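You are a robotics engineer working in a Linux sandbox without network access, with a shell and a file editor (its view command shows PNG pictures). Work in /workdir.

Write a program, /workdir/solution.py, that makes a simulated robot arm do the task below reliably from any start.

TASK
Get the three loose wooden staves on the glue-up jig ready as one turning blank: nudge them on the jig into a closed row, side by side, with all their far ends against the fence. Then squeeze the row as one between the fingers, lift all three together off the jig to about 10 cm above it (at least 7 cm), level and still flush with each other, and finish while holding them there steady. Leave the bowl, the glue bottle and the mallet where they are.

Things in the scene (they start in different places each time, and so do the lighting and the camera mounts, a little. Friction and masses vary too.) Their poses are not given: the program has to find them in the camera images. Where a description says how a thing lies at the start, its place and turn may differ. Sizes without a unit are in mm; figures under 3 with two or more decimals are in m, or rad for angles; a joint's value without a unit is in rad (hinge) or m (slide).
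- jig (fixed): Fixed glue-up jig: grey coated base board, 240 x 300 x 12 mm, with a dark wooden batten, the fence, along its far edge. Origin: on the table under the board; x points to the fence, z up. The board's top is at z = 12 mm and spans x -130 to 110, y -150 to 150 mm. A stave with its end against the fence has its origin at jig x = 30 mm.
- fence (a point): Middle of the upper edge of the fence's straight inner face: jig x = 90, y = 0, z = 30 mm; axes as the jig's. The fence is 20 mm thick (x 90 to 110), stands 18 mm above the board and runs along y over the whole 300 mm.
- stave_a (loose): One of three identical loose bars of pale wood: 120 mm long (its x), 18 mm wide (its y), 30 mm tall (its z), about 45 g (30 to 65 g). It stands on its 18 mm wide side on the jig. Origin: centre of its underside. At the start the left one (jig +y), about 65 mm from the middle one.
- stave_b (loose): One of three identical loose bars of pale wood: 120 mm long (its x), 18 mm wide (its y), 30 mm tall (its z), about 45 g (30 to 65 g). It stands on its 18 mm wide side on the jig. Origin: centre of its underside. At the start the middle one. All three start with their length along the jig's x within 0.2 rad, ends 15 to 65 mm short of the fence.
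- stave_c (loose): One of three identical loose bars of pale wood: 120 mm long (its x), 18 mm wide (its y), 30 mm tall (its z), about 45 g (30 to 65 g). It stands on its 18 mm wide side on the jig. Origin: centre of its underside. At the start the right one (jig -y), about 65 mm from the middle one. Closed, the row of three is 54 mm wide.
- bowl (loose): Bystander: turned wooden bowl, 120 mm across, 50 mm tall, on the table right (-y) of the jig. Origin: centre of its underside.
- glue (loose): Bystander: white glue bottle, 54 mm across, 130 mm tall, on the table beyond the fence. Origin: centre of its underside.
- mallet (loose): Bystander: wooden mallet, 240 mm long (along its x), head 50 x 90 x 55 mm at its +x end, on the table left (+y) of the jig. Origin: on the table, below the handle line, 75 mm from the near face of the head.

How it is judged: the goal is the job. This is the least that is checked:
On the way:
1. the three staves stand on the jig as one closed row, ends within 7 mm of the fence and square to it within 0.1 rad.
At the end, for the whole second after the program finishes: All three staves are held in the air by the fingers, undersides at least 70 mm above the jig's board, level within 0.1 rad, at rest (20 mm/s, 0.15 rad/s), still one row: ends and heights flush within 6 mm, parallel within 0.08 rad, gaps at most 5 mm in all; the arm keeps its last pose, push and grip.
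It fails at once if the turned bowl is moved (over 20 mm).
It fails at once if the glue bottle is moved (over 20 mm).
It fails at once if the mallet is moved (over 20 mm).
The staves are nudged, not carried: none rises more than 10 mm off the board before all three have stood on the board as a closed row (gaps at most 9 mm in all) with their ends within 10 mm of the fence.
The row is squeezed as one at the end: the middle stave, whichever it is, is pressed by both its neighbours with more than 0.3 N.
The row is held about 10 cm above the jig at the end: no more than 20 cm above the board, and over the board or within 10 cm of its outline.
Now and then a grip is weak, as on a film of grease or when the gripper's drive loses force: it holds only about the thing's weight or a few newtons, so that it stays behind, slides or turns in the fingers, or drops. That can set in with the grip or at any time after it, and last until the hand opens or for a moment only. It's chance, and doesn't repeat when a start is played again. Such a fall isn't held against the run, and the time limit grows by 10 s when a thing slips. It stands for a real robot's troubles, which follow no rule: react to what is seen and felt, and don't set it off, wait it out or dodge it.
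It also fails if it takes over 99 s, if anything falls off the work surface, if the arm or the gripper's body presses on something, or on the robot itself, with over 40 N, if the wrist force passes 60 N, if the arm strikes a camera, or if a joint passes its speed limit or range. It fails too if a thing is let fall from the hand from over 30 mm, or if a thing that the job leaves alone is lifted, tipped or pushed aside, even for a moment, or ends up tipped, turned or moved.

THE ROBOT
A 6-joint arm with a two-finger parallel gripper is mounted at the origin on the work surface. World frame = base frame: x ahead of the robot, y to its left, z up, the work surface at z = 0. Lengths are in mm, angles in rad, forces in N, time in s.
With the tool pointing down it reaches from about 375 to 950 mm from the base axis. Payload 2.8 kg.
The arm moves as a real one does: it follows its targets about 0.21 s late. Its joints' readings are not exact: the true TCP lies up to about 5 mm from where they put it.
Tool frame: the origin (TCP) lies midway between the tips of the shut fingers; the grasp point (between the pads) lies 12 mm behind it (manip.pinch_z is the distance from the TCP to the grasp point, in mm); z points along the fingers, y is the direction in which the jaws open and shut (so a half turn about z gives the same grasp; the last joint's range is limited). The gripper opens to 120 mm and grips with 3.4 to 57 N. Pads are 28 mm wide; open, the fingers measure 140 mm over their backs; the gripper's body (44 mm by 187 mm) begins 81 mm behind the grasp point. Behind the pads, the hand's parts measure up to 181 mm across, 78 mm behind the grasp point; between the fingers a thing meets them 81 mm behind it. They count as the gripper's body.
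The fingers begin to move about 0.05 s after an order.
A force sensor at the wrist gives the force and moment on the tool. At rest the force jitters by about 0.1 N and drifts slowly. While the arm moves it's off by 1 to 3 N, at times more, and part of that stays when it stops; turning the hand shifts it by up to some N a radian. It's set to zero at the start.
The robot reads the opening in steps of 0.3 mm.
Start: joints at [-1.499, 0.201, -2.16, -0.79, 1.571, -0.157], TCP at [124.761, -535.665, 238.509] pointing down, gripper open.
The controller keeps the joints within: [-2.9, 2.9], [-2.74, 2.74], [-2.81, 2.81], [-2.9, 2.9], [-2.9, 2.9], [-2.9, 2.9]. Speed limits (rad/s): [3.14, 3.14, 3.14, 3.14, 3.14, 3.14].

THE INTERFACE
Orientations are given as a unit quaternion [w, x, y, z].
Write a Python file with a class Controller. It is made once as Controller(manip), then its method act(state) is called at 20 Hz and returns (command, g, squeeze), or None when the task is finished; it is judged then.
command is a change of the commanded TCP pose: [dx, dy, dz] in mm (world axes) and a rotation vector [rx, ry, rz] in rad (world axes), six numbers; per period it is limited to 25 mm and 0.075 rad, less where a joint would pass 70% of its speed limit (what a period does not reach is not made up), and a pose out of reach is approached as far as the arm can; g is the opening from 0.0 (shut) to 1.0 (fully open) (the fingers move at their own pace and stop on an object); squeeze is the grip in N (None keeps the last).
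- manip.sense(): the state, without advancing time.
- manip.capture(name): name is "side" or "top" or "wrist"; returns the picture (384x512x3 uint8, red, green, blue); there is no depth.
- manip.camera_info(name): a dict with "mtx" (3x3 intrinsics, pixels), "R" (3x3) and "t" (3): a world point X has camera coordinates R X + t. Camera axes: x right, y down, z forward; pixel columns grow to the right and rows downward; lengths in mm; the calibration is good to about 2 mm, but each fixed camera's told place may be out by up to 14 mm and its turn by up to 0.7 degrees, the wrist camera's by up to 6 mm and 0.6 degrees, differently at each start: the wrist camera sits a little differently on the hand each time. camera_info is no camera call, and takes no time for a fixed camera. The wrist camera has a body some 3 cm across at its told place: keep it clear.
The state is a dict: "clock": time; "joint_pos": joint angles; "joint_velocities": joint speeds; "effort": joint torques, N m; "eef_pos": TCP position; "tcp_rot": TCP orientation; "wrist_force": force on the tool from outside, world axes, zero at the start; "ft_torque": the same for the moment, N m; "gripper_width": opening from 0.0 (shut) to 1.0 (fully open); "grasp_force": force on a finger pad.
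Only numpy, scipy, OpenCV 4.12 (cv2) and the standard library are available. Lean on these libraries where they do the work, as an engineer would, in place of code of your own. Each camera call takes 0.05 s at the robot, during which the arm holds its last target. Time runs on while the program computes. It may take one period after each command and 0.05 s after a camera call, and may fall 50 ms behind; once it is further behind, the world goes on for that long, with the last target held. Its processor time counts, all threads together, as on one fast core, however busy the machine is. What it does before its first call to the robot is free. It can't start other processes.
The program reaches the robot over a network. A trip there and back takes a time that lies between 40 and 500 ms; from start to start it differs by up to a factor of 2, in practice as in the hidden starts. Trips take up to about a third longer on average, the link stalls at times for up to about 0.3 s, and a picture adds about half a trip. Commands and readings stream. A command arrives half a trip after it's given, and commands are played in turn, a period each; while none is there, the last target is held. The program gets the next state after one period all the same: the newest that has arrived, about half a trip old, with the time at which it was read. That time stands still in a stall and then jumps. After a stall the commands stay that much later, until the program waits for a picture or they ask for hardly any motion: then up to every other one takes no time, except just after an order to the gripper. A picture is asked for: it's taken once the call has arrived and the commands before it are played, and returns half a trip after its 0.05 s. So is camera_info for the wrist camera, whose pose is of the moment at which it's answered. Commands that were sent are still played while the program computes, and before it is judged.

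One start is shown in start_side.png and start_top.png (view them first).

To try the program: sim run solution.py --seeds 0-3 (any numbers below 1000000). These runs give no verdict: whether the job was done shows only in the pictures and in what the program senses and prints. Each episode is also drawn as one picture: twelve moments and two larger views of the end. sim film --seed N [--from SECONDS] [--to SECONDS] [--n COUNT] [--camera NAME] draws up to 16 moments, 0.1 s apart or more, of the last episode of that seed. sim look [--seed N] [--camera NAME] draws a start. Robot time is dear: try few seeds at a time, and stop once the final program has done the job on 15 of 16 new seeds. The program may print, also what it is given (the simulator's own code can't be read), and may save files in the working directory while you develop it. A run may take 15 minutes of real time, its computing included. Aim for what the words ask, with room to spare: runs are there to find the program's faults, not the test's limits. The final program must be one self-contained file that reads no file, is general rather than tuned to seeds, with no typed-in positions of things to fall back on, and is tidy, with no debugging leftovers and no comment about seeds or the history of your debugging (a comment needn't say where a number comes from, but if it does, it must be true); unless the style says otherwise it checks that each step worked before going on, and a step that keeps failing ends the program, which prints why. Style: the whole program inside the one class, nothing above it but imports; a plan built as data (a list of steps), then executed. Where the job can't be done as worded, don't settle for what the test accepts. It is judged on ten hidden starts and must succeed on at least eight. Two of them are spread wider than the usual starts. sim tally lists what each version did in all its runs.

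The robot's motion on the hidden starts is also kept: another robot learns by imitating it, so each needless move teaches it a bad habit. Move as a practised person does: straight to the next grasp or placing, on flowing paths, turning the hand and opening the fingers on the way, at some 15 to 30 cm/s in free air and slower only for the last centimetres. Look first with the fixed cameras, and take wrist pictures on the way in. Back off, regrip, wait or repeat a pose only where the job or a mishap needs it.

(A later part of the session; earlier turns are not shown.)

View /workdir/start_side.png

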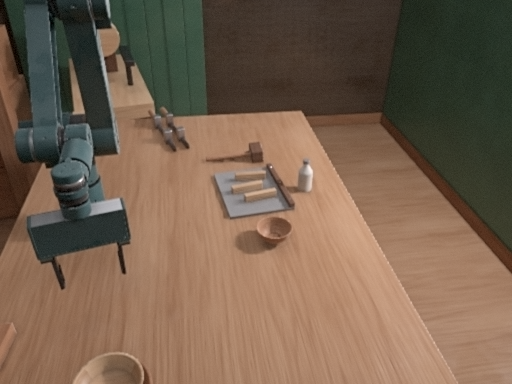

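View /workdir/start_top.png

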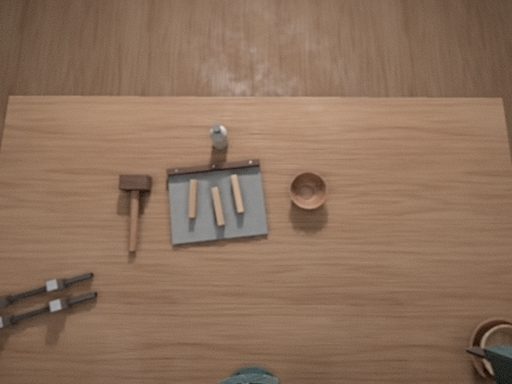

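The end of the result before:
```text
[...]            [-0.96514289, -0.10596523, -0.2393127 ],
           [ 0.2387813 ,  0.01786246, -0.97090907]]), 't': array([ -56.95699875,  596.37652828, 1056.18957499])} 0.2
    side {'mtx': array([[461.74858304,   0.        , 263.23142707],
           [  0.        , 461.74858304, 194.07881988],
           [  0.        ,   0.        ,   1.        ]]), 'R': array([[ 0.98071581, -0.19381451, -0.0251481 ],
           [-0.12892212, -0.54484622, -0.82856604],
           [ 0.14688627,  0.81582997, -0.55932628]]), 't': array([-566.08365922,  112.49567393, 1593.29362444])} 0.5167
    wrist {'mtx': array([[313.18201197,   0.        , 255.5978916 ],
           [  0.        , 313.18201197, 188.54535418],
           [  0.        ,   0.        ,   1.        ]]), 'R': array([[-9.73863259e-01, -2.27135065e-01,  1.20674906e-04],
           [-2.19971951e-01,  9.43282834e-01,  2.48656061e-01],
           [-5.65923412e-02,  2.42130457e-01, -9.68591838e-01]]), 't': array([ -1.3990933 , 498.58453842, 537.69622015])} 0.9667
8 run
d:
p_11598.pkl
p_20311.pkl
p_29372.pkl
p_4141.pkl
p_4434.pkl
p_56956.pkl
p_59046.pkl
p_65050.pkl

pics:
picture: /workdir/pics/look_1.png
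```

```bash
cd /workdir; cat > v.py <<'E'
import pickle,glob,cv2,numpy as np
from scipy.spatial.transform import Rotation as Ro
ims=[]
for f in sorted(glob.glob('d/p_*')):
    d=pickle.load(open(f,'rb'))
    ims.append(cv2.resize(d['top'][0][90:290,110:400,::-1],None,fx=2,fy=2,interpolation=cv2.INTER_CUBIC))
cv2.imwrite('a.png',np.vstack([np.hstack(ims[i:i+2]) for i in range(0,8,2)]))
s=d['s'];c=d['wrist'][1]
R=Ro.from_quat(s['tcp_rot'],scalar_first=True).as_matrix()
print(R, R.T@(-c['R'].T@c['t']-s['eef_pos']), R.T@c['R'].T)
E
python3 v.py
```

View /workdir/a.png

View /workdir/pics/look_1.png

```text
[[ 2.26781216e-01 -9.73945462e-01 -7.18702740e-04]
 [-9.73898410e-01 -2.26777411e-01  9.68983929e-03]
 [-9.60036055e-03 -1.49753009e-03 -9.99952794e-01]] [  66.77066207    1.17512848 -162.62956605] [[ 3.52371988e-04 -9.70940393e-01 -2.39321183e-01]
 [ 9.99998617e-01 -4.68148481e-05  1.66230971e-03]
 [-1.62520743e-03 -2.39321438e-01  9.70939034e-01]]
```

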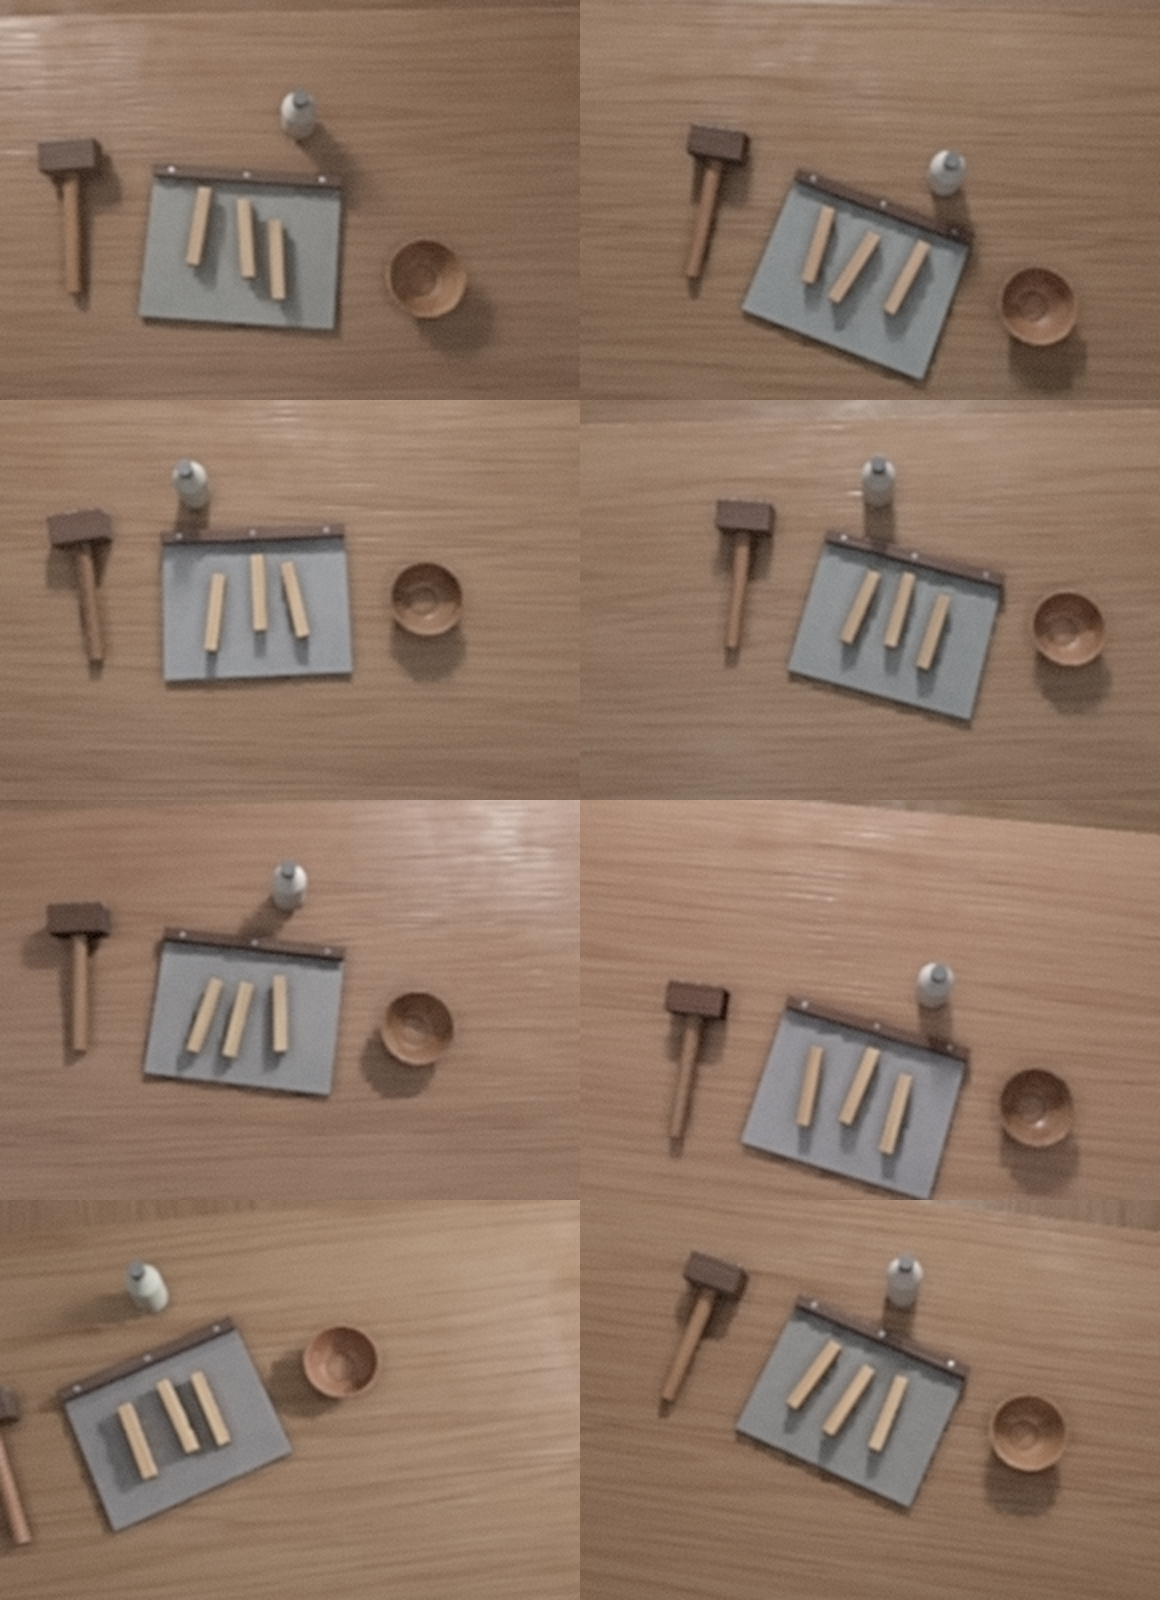

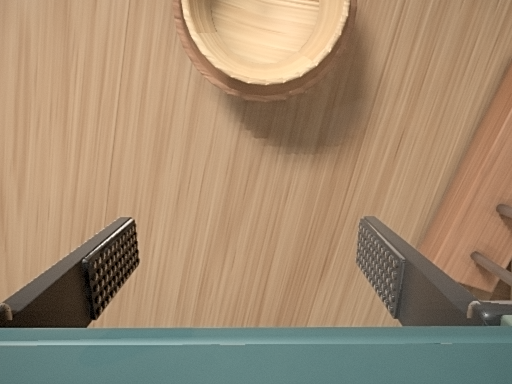

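```bash
cd /workdir; cat > v.py <<'E'
import pickle,glob,cv2,numpy as np
ims=[]
for f in sorted(glob.glob('d/p_*')):
    d=pickle.load(open(f,'rb'))
    im=cv2.GaussianBlur(d['top'][0].astype(np.float32),(0,0),0.7)
    w=(im[...,0]-im[...,2])/(im[...,0]+im[...,2]+1)
    m=((w<0.08)&(im.mean(2)>50)).astype(np.uint8)
    n,l,st,c=cv2.connectedComponentsWithStats(m)
    k=1+np.argmax(st[1:,4]); ci=d['top'][1]
    o=-ci['R'].T@ci['t']; r=ci['R'].T@np.linalg.inv(ci['mtx'])@[*c[k],1]
    print(np.sort(st[1:,4])[::-1][:4],np.median(im[l==k],0),np.percentile(w[l==k],[5,50,95]),o+r*(12-o[2])/r[2],o)
    ims.append(cv2.applyColorMap(np.clip((w+0.1)*500,0,255).astype(np.uint8),cv2.COLORMAP_TURBO))
cv2.imwrite('a.png',np.vstack([np.hstack(ims[i:i+3]) for i in range(0,6,3)]))
ims=[]
for f in sorted(glob.glob('d/p_*'))[:2]:
    d=pickle.load(open(f,'rb'))
    ims.append(cv2.resize(d['wrist'][0][190:340,:,::-1],None,fx=3,fy=3,interpolation=cv2.INTER_CUBIC))
ims.append(cv2.resize(d['side'][0][190:300,:256,::-1],None,fx=6,fy=6,interpolation=cv2.INTER_CUBIC))
cv2.imwrite('b.png',np.vstack(ims))
E
python3 v.py
```

View /workdir/a.png

View /workdir/b.png

```text
[5256  711  263  157] [136.47246 134.57751 130.37048] [0.01441557 0.02061382 0.06743308] [520.85012477  57.3155032   12.        ] [ 342.90857497   -3.93614877 1160.86281121]
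[5735 1362  442  243] [130.93454 132.28743 131.63669] [-0.0138898  -0.00705109  0.05921671] [468.0145738    9.05359112  12.        ] [ 357.17708068  -10.97014341 1182.5623486 ]
[5475 1963  756  201] [147.3119  146.24712 147.26189] [-0.0119528  -0.00635733  0.06168202] [559.65467126  35.28992995  12.        ] [ 379.44877856  -22.77594746 1199.50450604]
[5416  907  442  196] [133.34692 134.39972 134.69601] [-0.01459989 -0.00829878  0.06130212] [554.91760603 -55.19325881  12.        ] [ 364.97260192  -17.61127765 1178.38675947]
[5165 1495  516  472] [139.18565 136.48824 136.78804] [-0.00061276  0.00508075  0.06257055] [565.07031965  51.93322554  12.        ] [ 354.63570846  -10.83262138 1188.42176779]
[5783 1179  414  208] [140.38225 137.09486 139.96281] [-0.00700137 -0.00114411  0.05961121] [433.19232943  13.45423635  12.        ] [ 329.49360469  -12.29814964 1168.64374446]
[5236  982  476  288] [130.43387  126.263794 126.19298 ] [0.00741935 0.01268284 0.06671149] [567.56708147 175.26972323  12.        ] [ 346.64242725   12.72570427 1158.09810431]
[5117 1458  348  200] [131.83029 129.19339 127.68032] [0.00885582 0.0147178  0.06321673] [582.08479515  44.77534821  12.        ] [ 351.47450414  -19.75881479 1168.28221873]
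```

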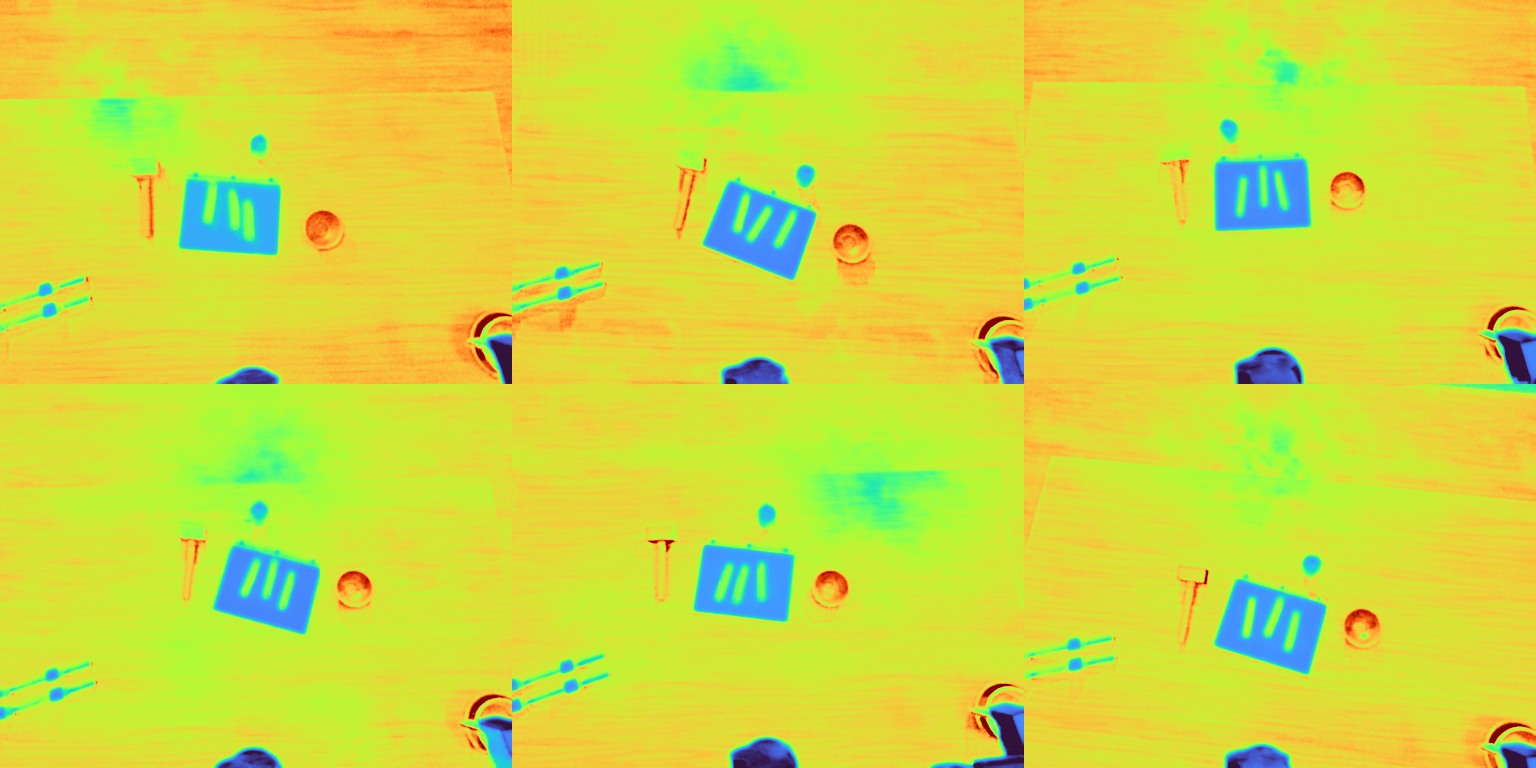

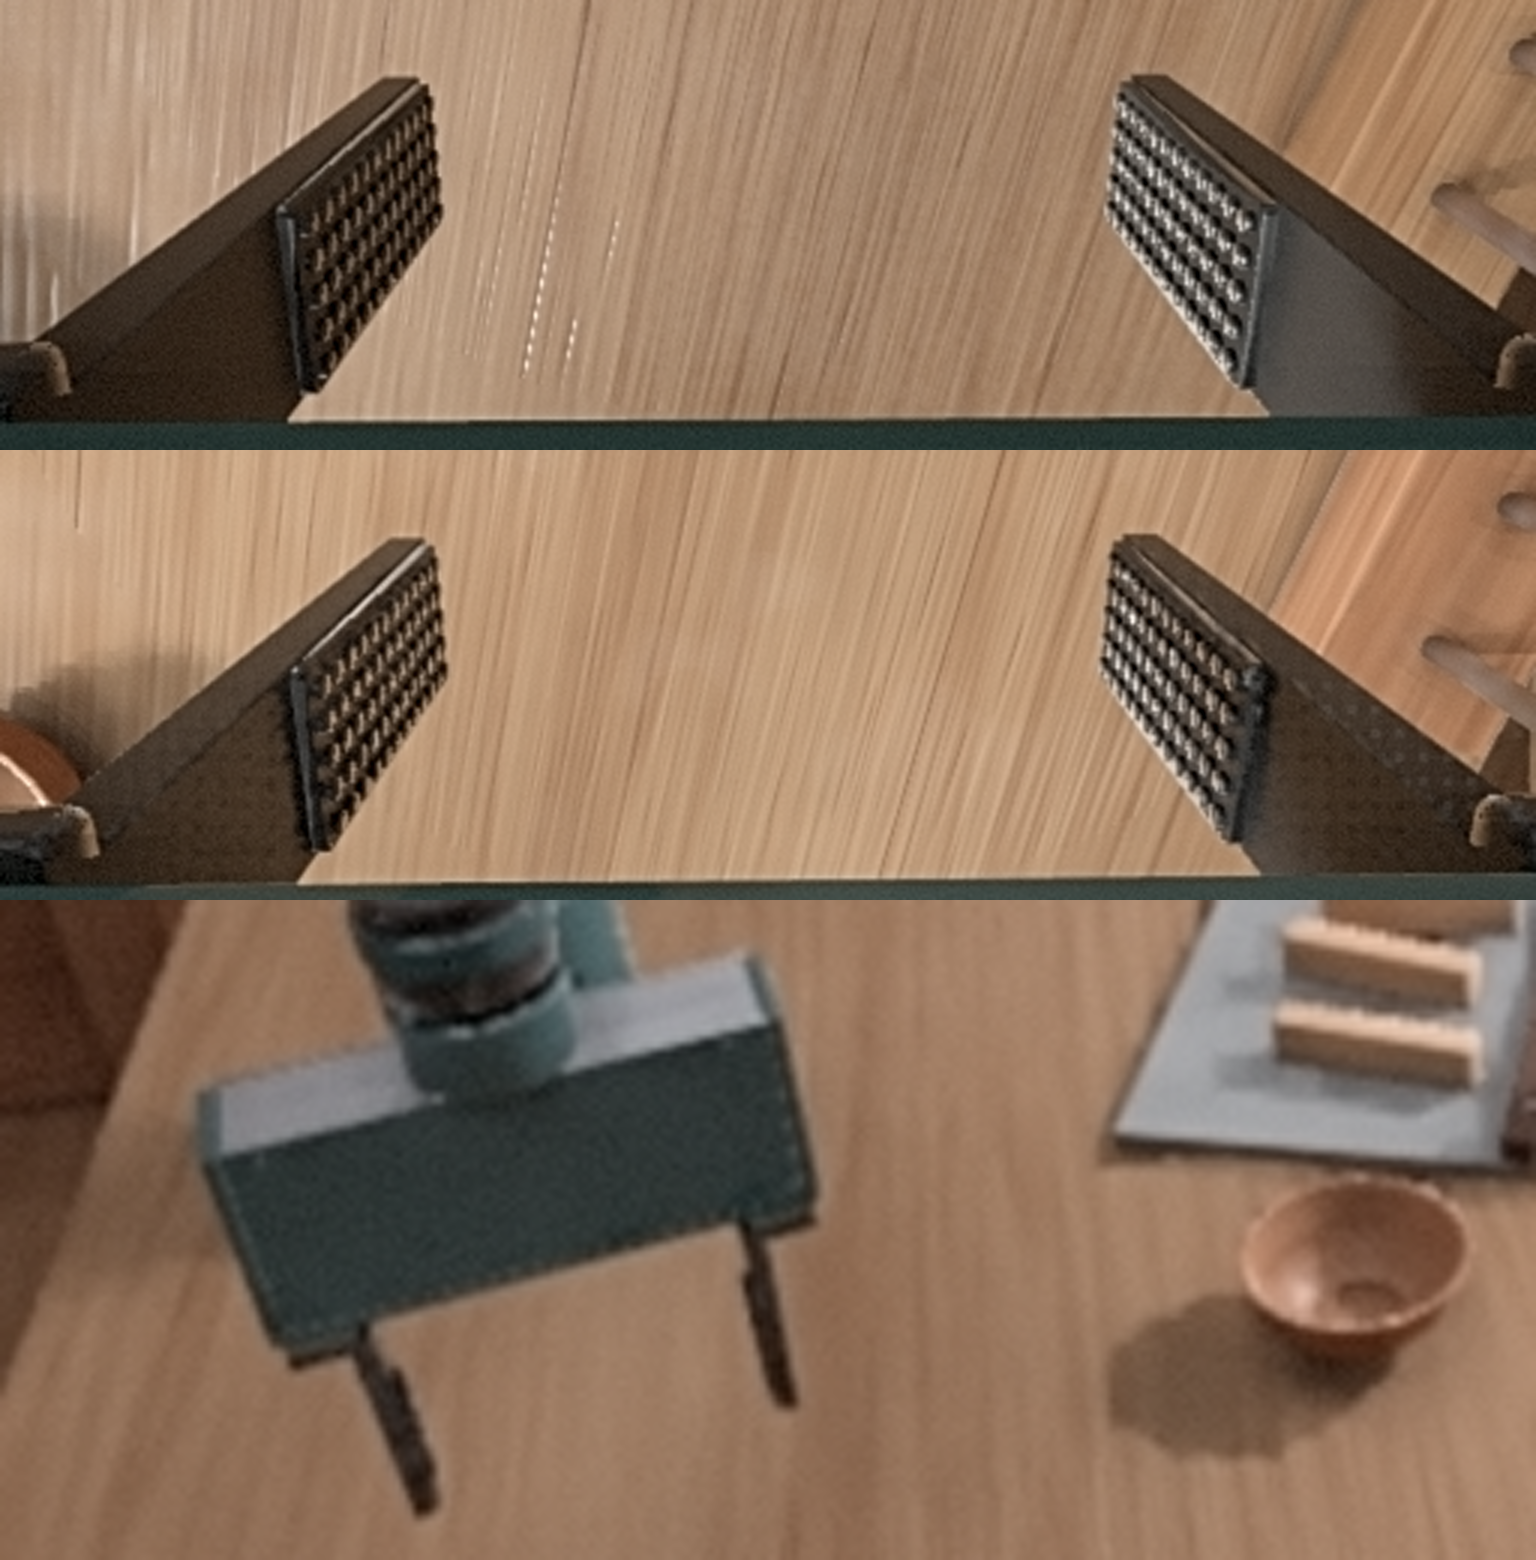

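```bash
cd /workdir; cat > probe2.py <<'E'
import numpy as np, cv2, pickle
from scipy.spatial.transform import Rotation as Ro
class Controller:
    def __init__(s,m):
        s.m=m; s.g=s.run(); s.log=[]
    def go(s,p,yaw,g=1,v=300):
        R=Ro.from_euler('z',yaw)*Ro.from_euler('x',np.pi)
        d=np.r_[np.array(p)-s.p,(R*s.R.inv()).as_rotvec()]
        n=int(np.linalg.norm(d[:3])/v*20)+6
        u=np.diff(0.5-0.5*np.cos(np.linspace(0,np.pi,n+1)))
        for k in u:
            s.p=s.p+d[:3]*k
            yield d*k,g,10
        s.R=R
    def wait(s,n,g=1):
        for i in range(n): yield np.zeros(6),g,10
    def run(s):
        im0=s.m.capture('top'); ci=s.m.camera_info('top')
        im=cv2.GaussianBlur(im0.astype(np.float32),(0,0),0.7)
        w=(im[...,0]-im[...,2])/(im[...,0]+im[...,2]+1)
        cs,_=cv2.findContours(((w<0.1)&(im.mean(2)>50)).astype(np.uint8),0,1)
        c=max(cs,key=cv2.contourArea)[:,0]
        o=-ci['R'].T@ci['t']; r=np.c_[c,np.ones(len(c))]@np.linalg.inv(ci['mtx']).T@ci['R']
        P=o+r*((12-o[2])/r[:,2:]); (x,y),sz,a=cv2.minAreaRect(P[:,:2].astype(np.float32))
        yaw=(np.radians(a)+np.pi/4)%(np.pi/2)-np.pi/4; print(x,y,sz,yaw)
        s.p=s.st['eef_pos'].copy(); s.R=Ro.from_quat(s.st['tcp_rot'],scalar_first=True)
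        yield from s.go([x,y,140],yaw)
        t0=s.st['clock']
        im=s.m.capture('wrist'); st=s.m.sense(); print(t0,st['clock'],st['eef_pos'],s.p)
        ci2=s.m.camera_info('wrist');im2=s.m.capture('wrist');st2=s.m.sense(); print(st2['eef_pos'],(Ro.from_quat(st2['tcp_rot'],scalar_first=True)*s.R.inv()).as_rotvec())
        if x>575:
            yield from s.go([420,0,60],0,0.1)
            yield from s.go([410,0,22],0,0.1)
            yield from s.go([300,0,22],0,1,v=50)
            yield from s.wait(10)
        pickle.dump(dict(top=(im0,ci),im=im,st=st,im2=im2,st2=st2,ci=ci2,jig=(x,y,yaw),log=s.log),open('d/h_%d.pkl'%x,'wb'))
    def act(s,st):
        s.st=st; s.log.append((st,getattr(s,'p',None)))
        if st['eef_pos'][2]<120 and len(s.log)%3==0: print(np.round(np.r_[st['clock'],st['eef_pos'],s.p,st['joint_pos'],st['gripper_width'],st['wrist_force']],2).tolist())
        return next(s.g,None)
E
sim run probe2.py --seeds 0-7
```

```text
seed 0: ran (4.98 s)
  peaks (forces smoothed over 0.04 s; joint_speed as a share of its limit): {'wrist_N': 1.14, 'joint_speed': 0.32}
  printed:
    483.840576171875 6.6762542724609375 (306.4438781738281, 241.42068481445312) -0.35120543401863547
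    2.6917 3.075 [481.88702392   2.73698897 145.20513296] [483.84057617   6.67625427 140.        ]
    [484.1961555    4.79913688 143.94247276] [-0.00482617 -0.0097475  -0.00017735]
seed 1: ran (10.21 s)
  peaks (forces smoothed over 0.04 s; joint_speed as a share of its limit): {'wrist_N': 1.53, 'joint_speed': 0.34}
  printed:
    580.3831787109375 176.32118225097656 (239.30905151367188, 302.422607421875) 0.311959128113924
    3.325 3.7 [578.52801776 171.89224984 145.02650222] [580.38317871 176.32118225 140.        ]
    [580.50931937 174.45472784 143.75958933] [ 0.0014929  -0.00986814 -0.00016871]
    [5.12, 514.53, 102.28, 108.07, 432.73, 14.0, 66.35, 0.03, 0.5, -2.32, -1.26, 1.57, -0.16, 0.1, 1.06, 2.19, 0.26]
    [5.27, 488.36, 71.14, 96.57, 420.82, 0.9, 60.41, -0.03, 0.51, -2.42, -1.37, 1.57, -0.16, 0.1, 1.42, 3.6, -1.55]
    [5.42, 459.03, 37.85, 81.48, 418.54, -0.0, 54.44, -0.11, 0.55, -2.51, -1.5, 1.57, -0.18, 0.1, 0.36, 2.3, -1.73]
    [5.59, 435.33, 12.17, 69.61, 413.09, -0.0, 33.73, -0.17, 0.6, -2.58, -1.61, 1.57, -0.2, 0.1, 0.76, 3.4, -0.58]
    [5.73, 426.72, 2.53, 65.05, 410.0, 0.0, 22.0, -0.2, 0.62, -2.6, -1.67, 1.57, -0.21, 0.1, 0.27, 3.55, 0.43]
    [5.87, 423.49, -0.23, 56.29, 408.99, 0.0, 22.0, -0.21, 0.67, -2.61, -1.73, 1.57, -0.21, 0.1, 1.16, 2.89, 0.75]
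    [6.03, 416.98, -0.78, 36.26, 405.98, 0.0, 22.0, -0.21, 0.76, -2.61, -1.82, 1.57, -0.21, 0.12, 0.76, 2.13, 0.55]
    [6.19, 413.6, -1.0, 28.01, 401.09, 0.0, 22.0, -0.21, 0.8, -2.61, -1.86, 1.57, -0.22, 0.43, 0.73, 3.61, -0.1]
    [6.32, 410.64, -1.41, 26.8, 394.51, 0.0, 22.0, -0.22, 0.81, -2.62, -1.88, 1.57, -0.22, 0.75, 0.43, 3.08, -0.35]
    [6.49, 405.83, -1.82, 26.26, 386.47, 0.0, 22.0, -0.22, 0.82, -2.63, -1.9, 1.57, -0.22, 0.99, 1.24, 2.7, -0.4]
    [6.6, 401.79, -1.89, 26.03, 377.26, 0.0, 22.0, -0.22, 0.83, -2.64, -1.91, 1.57, -0.22, 1.0, 1.01, 3.21, -0.33]
    [6.79, 392.95, -1.8, 25.77, 367.24, 0.0, 22.0, -0.23, 0.85, -2.66, -1.95, 1.57, -0.23, 1.0, 0.56, 3.09, -0.57]
    [6.93, 385.11, -1.82, 25.67, 356.76, 0.0, 22.0, -0.23, 0.86, -2.68, -1.99, 1.57, -0.23, 1.0, 0.09, 3.22, 0.08]
    [7.08, 376.39, -1.85, 25.62, 346.22, 0.0, 22.0, -0.24, 0.88, -2.71, -2.03, 1.57, -0.24, 1.0, 0.97, 3.12, 0.93]
    [7.22, 366.6, -1.93, 25.61, 336.0, 0.0, 22.0, -0.24, 0.91, -2.73, -2.08, 1.57, -0.24, 1.0, 0.63, 2.43, -0.78]
    [7.38, 355.81, -2.0, 25.57, 326.49, 0.0, 22.0, -0.25, 0.95, -2.76, -2.15, 1.57, -0.25, 1.0, 0.29, 2.6, 0.34]
    [7.53, 345.53, -2.06, 25.52, 318.02, 0.0, 22.0, -0.26, 0.99, -2.79, -2.21, 1.57, -0.26, 1.0, 0.58, 2.74, 0.1]
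    [7.68, 337.92, -1.96, 24.14, 310.92, 0.0, 22.0, -0.26, 1.02, -2.8, -2.27, 1.57, -0.26, 1.0, 0.99, 2.15, 0.15]
    [7.83, 334.04, -1.77, 21.13, 305.45, 0.0, 22.0, -0.27, 1.06, -2.81, -2.3, 1.57, -0.27, 1.0, 0.31, 3.41, 0.82]
    [7.98, 331.75, -1.57, 18.04, 301.8, 0.0, 22.0, -0.27, 1.08, -2.81, -2.33, 1.57, -0.27, 1.0, 1.22, 3.02, 0.54]
    [8.13, 329.69, -1.41, 14.91, 300.11, 0.0, 22.0, -0.27, 1.11, -2.81, -2.35, 1.57, -0.27, 1.0, 1.14, 3.15, 0.27]
    [8.29, 327.95, -1.72, 12.52, 300.0, 0.0, 22.0, -0.27, 1.13, -2.81, -2.37, 1.57, -0.27, 1.0, 0.36, 3.26, 0.57]
    [8.44, 326.9, -1.93, 11.1, 300.0, 0.0, 22.0, -0.27, 1.14, -2.81, -2.38, 1.57, -0.27, 1.0, 0.66, 3.1, -0.02]
    [8.57, 326.57, -2.04, 10.61, 300.0, 0.0, 22.0, -0.27, 1.14, -2.81, -2.39, 1.57, -0.27, 1.0, 0.67, 3.07, 0.1]
seed 2: ran (9.64 s)
  peaks (forces smoothed over 0.04 s; joint_speed as a share of its limit): {'wrist_N': 1.66, 'joint_speed': 0.33}
  printed:
    589.400634765625 47.19024658203125 (302.4402160644531, 224.62954711914062) -0.2879714702538485
    3.0667 3.3583 [586.32731366  42.11881967 145.27135233] [589.40063477  47.19024658 140.        ]
    [589.45386443  45.29734872 143.77094467] [-0.00409793 -0.00909722 -0.00016501]
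    [4.6, 526.15, 29.26, 112.79, 431.35, 3.16, 65.36, -0.11, 0.49, -2.32, -1.26, 1.57, 0.06, 0.1, 1.01, 0.91, 1.56]
    [4.74, 487.48, 17.58, 93.54, 420.0, 0.0, 60.0, -0.14, 0.52, -2.43, -1.4, 1.57, -0.04, 0.1, 0.82, 0.11, 1.3]
    [4.88, 453.28, 7.77, 76.81, 416.91, 0.0, 48.27, -0.17, 0.57, -2.53, -1.53, 1.57, -0.12, 0.1, 0.26, -0.32, 0.35]
    [5.05, 430.66, 1.43, 66.56, 411.46, 0.0, 27.56, -0.2, 0.61, -2.59, -1.64, 1.57, -0.18, 0.1, -1.69, 0.84, -0.75]
    [5.19, 425.21, -0.5, 60.45, 409.89, -0.0, 22.0, -0.2, 0.65, -2.6, -1.7, 1.57, -0.2, 0.1, 0.27, 0.72, -0.16]
    [5.32, 420.67, -1.0, 46.81, 408.27, -0.0, 22.0, -0.21, 0.71, -2.61, -1.77, 1.57, -0.21, 0.1, 0.18, 1.32, -1.07]
    [5.5, 414.58, -0.93, 29.27, 404.77, -0.0, 22.0, -0.21, 0.8, -2.61, -1.84, 1.57, -0.21, 0.28, -1.09, 0.91, -0.64]
    [5.65, 411.82, -1.21, 26.79, 399.5, -0.0, 22.0, -0.21, 0.81, -2.62, -1.87, 1.57, -0.22, 0.63, -0.27, 1.17, -0.2]
    [5.79, 408.51, -1.63, 26.39, 392.65, -0.0, 22.0, -0.22, 0.82, -2.62, -1.89, 1.57, -0.22, 0.95, 0.1, 1.16, 0.01]
    [5.94, 403.74, -1.84, 26.07, 384.47, -0.0, 22.0, -0.22, 0.83, -2.64, -1.9, 1.57, -0.22, 1.0, -0.43, 0.56, -0.01]
    [6.08, 397.94, -1.88, 25.87, 375.25, -0.0, 22.0, -0.22, 0.84, -2.65, -1.93, 1.57, -0.22, 1.0, -0.72, 0.88, 0.23]
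    [6.25, 389.72, -1.85, 25.74, 365.31, -0.0, 22.0, -0.23, 0.85, -2.67, -1.96, 1.57, -0.23, 1.0, -0.05, 0.18, 0.27]
    [6.4, 381.11, -1.84, 25.64, 355.0, -0.0, 22.0, -0.23, 0.87, -2.7, -2.01, 1.57, -0.23, 1.0, -0.52, 0.59, -0.32]
    [6.55, 371.77, -1.84, 25.61, 344.69, -0.0, 22.0, -0.24, 0.9, -2.72, -2.05, 1.57, -0.24, 1.0, 0.7, 0.83, -0.18]
    [6.7, 361.89, -1.89, 25.59, 334.75, -0.0, 22.0, -0.25, 0.93, -2.74, -2.11, 1.57, -0.25, 1.0, 0.46, 1.39, -0.77]
    [6.82, 353.52, -1.97, 25.57, 325.53, -0.0, 22.0, -0.25, 0.95, -2.77, -2.16, 1.57, -0.25, 1.0, 1.0, 1.11, 0.52]
    [7.0, 341.99, -1.99, 25.29, 317.35, -0.0, 22.0, -0.26, 1.0, -2.8, -2.24, 1.57, -0.26, 1.0, 0.41, 0.72, 0.33]
    [7.14, 336.37, -1.86, 23.27, 310.5, -0.0, 22.0, -0.27, 1.04, -2.81, -2.28, 1.57, -0.27, 1.0, 0.83, 0.92, 0.61]
    [7.29, 333.22, -1.61, 20.25, 305.23, -0.0, 22.0, -0.27, 1.06, -2.81, -2.31, 1.57, -0.27, 1.0, -0.5, 0.56, 0.64]
    [7.44, 331.12, -1.45, 17.08, 301.73, -0.0, 22.0, -0.27, 1.09, -2.81, -2.34, 1.57, -0.27, 1.0, -0.1, 0.62, 0.25]
    [7.59, 329.22, -1.64, 14.31, 300.11, -0.0, 22.0, -0.27, 1.11, -2.81, -2.36, 1.57, -0.27, 1.0, 0.02, 0.77, 0.6]
    [7.75, 327.63, -1.84, 12.13, 300.0, 0.0, 22.0, -0.27, 1.13, -2.81, -2.37, 1.57, -0.27, 1.0, -0.15, 0.85, -0.47]
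    [7.9, 326.77, -1.97, 10.92, 300.0, 0.0, 22.0, -0.27, 1.14, -2.81, -2.38, 1.57, -0.27, 1.0, -0.59, 0.67, -0.06]
    [8.05, 326.52, -2.08, 10.53, 300.0, 0.0, 22.0, -0.27, 1.14, -2.81, -2.39, 1.57, -0.27, 1.0, -0.07, 0.87, 0.14]
seed 3: ran (4.83 s)
  peaks (forces smoothed over 0.04 s; joint_speed as a share of its limit): {'wrist_N': 1.1, 'joint_speed': 0.31}
  printed:
    571.506591796875 35.17445373535156 (241.4239501953125, 305.81884765625) 0.05700697298753121
    2.85 3.1 [568.16569954  29.34453722 145.43710926] [571.5065918   35.17445374 140.        ]
    [571.42541776  33.11227218 143.86072724] [-0.0009246  -0.01015693 -0.00074866]
seed 4: ran (4.75 s)
  peaks (forces smoothed over 0.04 s; joint_speed as a share of its limit): {'wrist_N': 1.13, 'joint_speed': 0.29}
  printed:
    570.5742797851562 -58.26191711425781 (301.7366943359375, 241.5810546875) -0.3037399139101531
    2.65 2.9333 [566.95281399 -63.37048424 145.70841903] [570.57427979 -58.26191711 140.        ]
    [570.55468213 -60.19481012 143.81301302] [-0.00425879 -0.00912515 -0.00029132]
seed 5: ran (5.48 s)
  peaks (forces smoothed over 0.04 s; joint_speed as a share of its limit): {'wrist_N': 1.11, 'joint_speed': 0.31}
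  printed:
    568.4873046875 53.77427673339844 (302.0115051269531, 223.05502319335938) -0.1601441321458439
    3.1917 3.5 [565.56305007  48.47787233 145.298433  ] [568.48730469  53.77427673 140.        ]
    [568.56841718  51.97264394 143.6851521 ] [-0.00296735 -0.00933085 -0.00013683]
seed 6: ran (5.37 s)
  peaks (forces smoothed over 0.04 s; joint_speed as a share of its limit): {'wrist_N': 1.54, 'joint_speed': 0.32}
  printed:
    529.7890014648438 57.02416229248047 (302.946044921875, 223.62130737304688) -0.08356133973314339
    2.9333 3.4583 [527.63935427  52.47226022 145.0960046 ] [529.78900146  57.02416229 140.        ]
    [529.93077207  55.23619428 143.74377701] [-2.07803080e-03 -9.73308091e-03  1.78813304e-05]
seed 7: ran (4.87 s)
  peaks (forces smoothed over 0.04 s; joint_speed as a share of its limit): {'wrist_N': 1.96, 'joint_speed': 0.33}
  printed:
    439.5426025390625 14.535629272460938 (303.03997802734375, 223.28517150878906) -0.1851026120917938
    2.6 3.025 [436.52838475   8.82851498 145.8690797 ] [439.54260254  14.53562927 140.        ]
    [439.57214902  12.66615452 143.78127253] [-0.00308433 -0.00929949 -0.00017796]
seed 0 drawn, picture: /workdir/pics/film_16_0.png
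seed 1 drawn, picture: /workdir/pics/film_16_1.png
seed 2 drawn, picture: /workdir/pics/film_16_2.png
seed 3 drawn, picture: /workdir/pics/film_16_3.png
seed 4 drawn, picture: /workdir/pics/film_16_4.png
seed 5 drawn, picture: /workdir/pics/film_16_5.png
seed 6 drawn, picture: /workdir/pics/film_16_6.png
seed 7 drawn, picture: /workdir/pics/film_16_7.png
8 run
```

```bash
cd /workdir; cat > v.py <<'E'
import pickle,glob,cv2,numpy as np
ims=[];Q=[];P=[]
for f in sorted(glob.glob('d/h_*')):
    d=pickle.load(open(f,'rb')); ims.append(d['im'][...,::-1])
    for s,p in d['log']: Q.append(s['joint_pos']);P.append(s['eef_pos'])
cv2.imwrite('a.png',np.vstack([np.hstack(ims[i:i+3]) for i in (0,3,5)]))
Q=np.array(Q);P=np.array(P)
r=P[:,0]*np.cos(Q[:,0])+P[:,1]*np.sin(Q[:,0]); l=-P[:,0]*np.sin(Q[:,0])+P[:,1]*np.cos(Q[:,0]);print(l.mean(),l.std())
a=Q[:,1];b=Q[:,1]-Q[:,2];c=b+Q[:,3]
print(c.min(),c.max())
A=np.c_[np.exp(-1j*a),np.exp(-1j*b),np.exp(-1j*c),1j*np.ones(len(a))]
x=np.linalg.lstsq(A,r+1j*P[:,2],rcond=None)[0];print(x,np.abs(A@x-r-1j*P[:,2]).max())
print(abs(x[0]+x[1]*np.exp(-1j*2.81)),abs(x[0]+x[1]*np.exp(-1j*2.76)))
E
python3 v.py
```

View /workdir/a.png

View /workdir/pics/film_16_1.png

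```text
86.17314249197297 0.2270266557532062
1.551257903308677 1.5806405939334112
[-7.63462147e-04+4.19339646e+02j -3.94350883e-04+3.69020057e+02j
  2.40057160e+02+1.99957639e+02j  3.29857218e+02+7.17503933e-03j] 0.0015079820660024374
139.25303430540603 157.45702261106794
```

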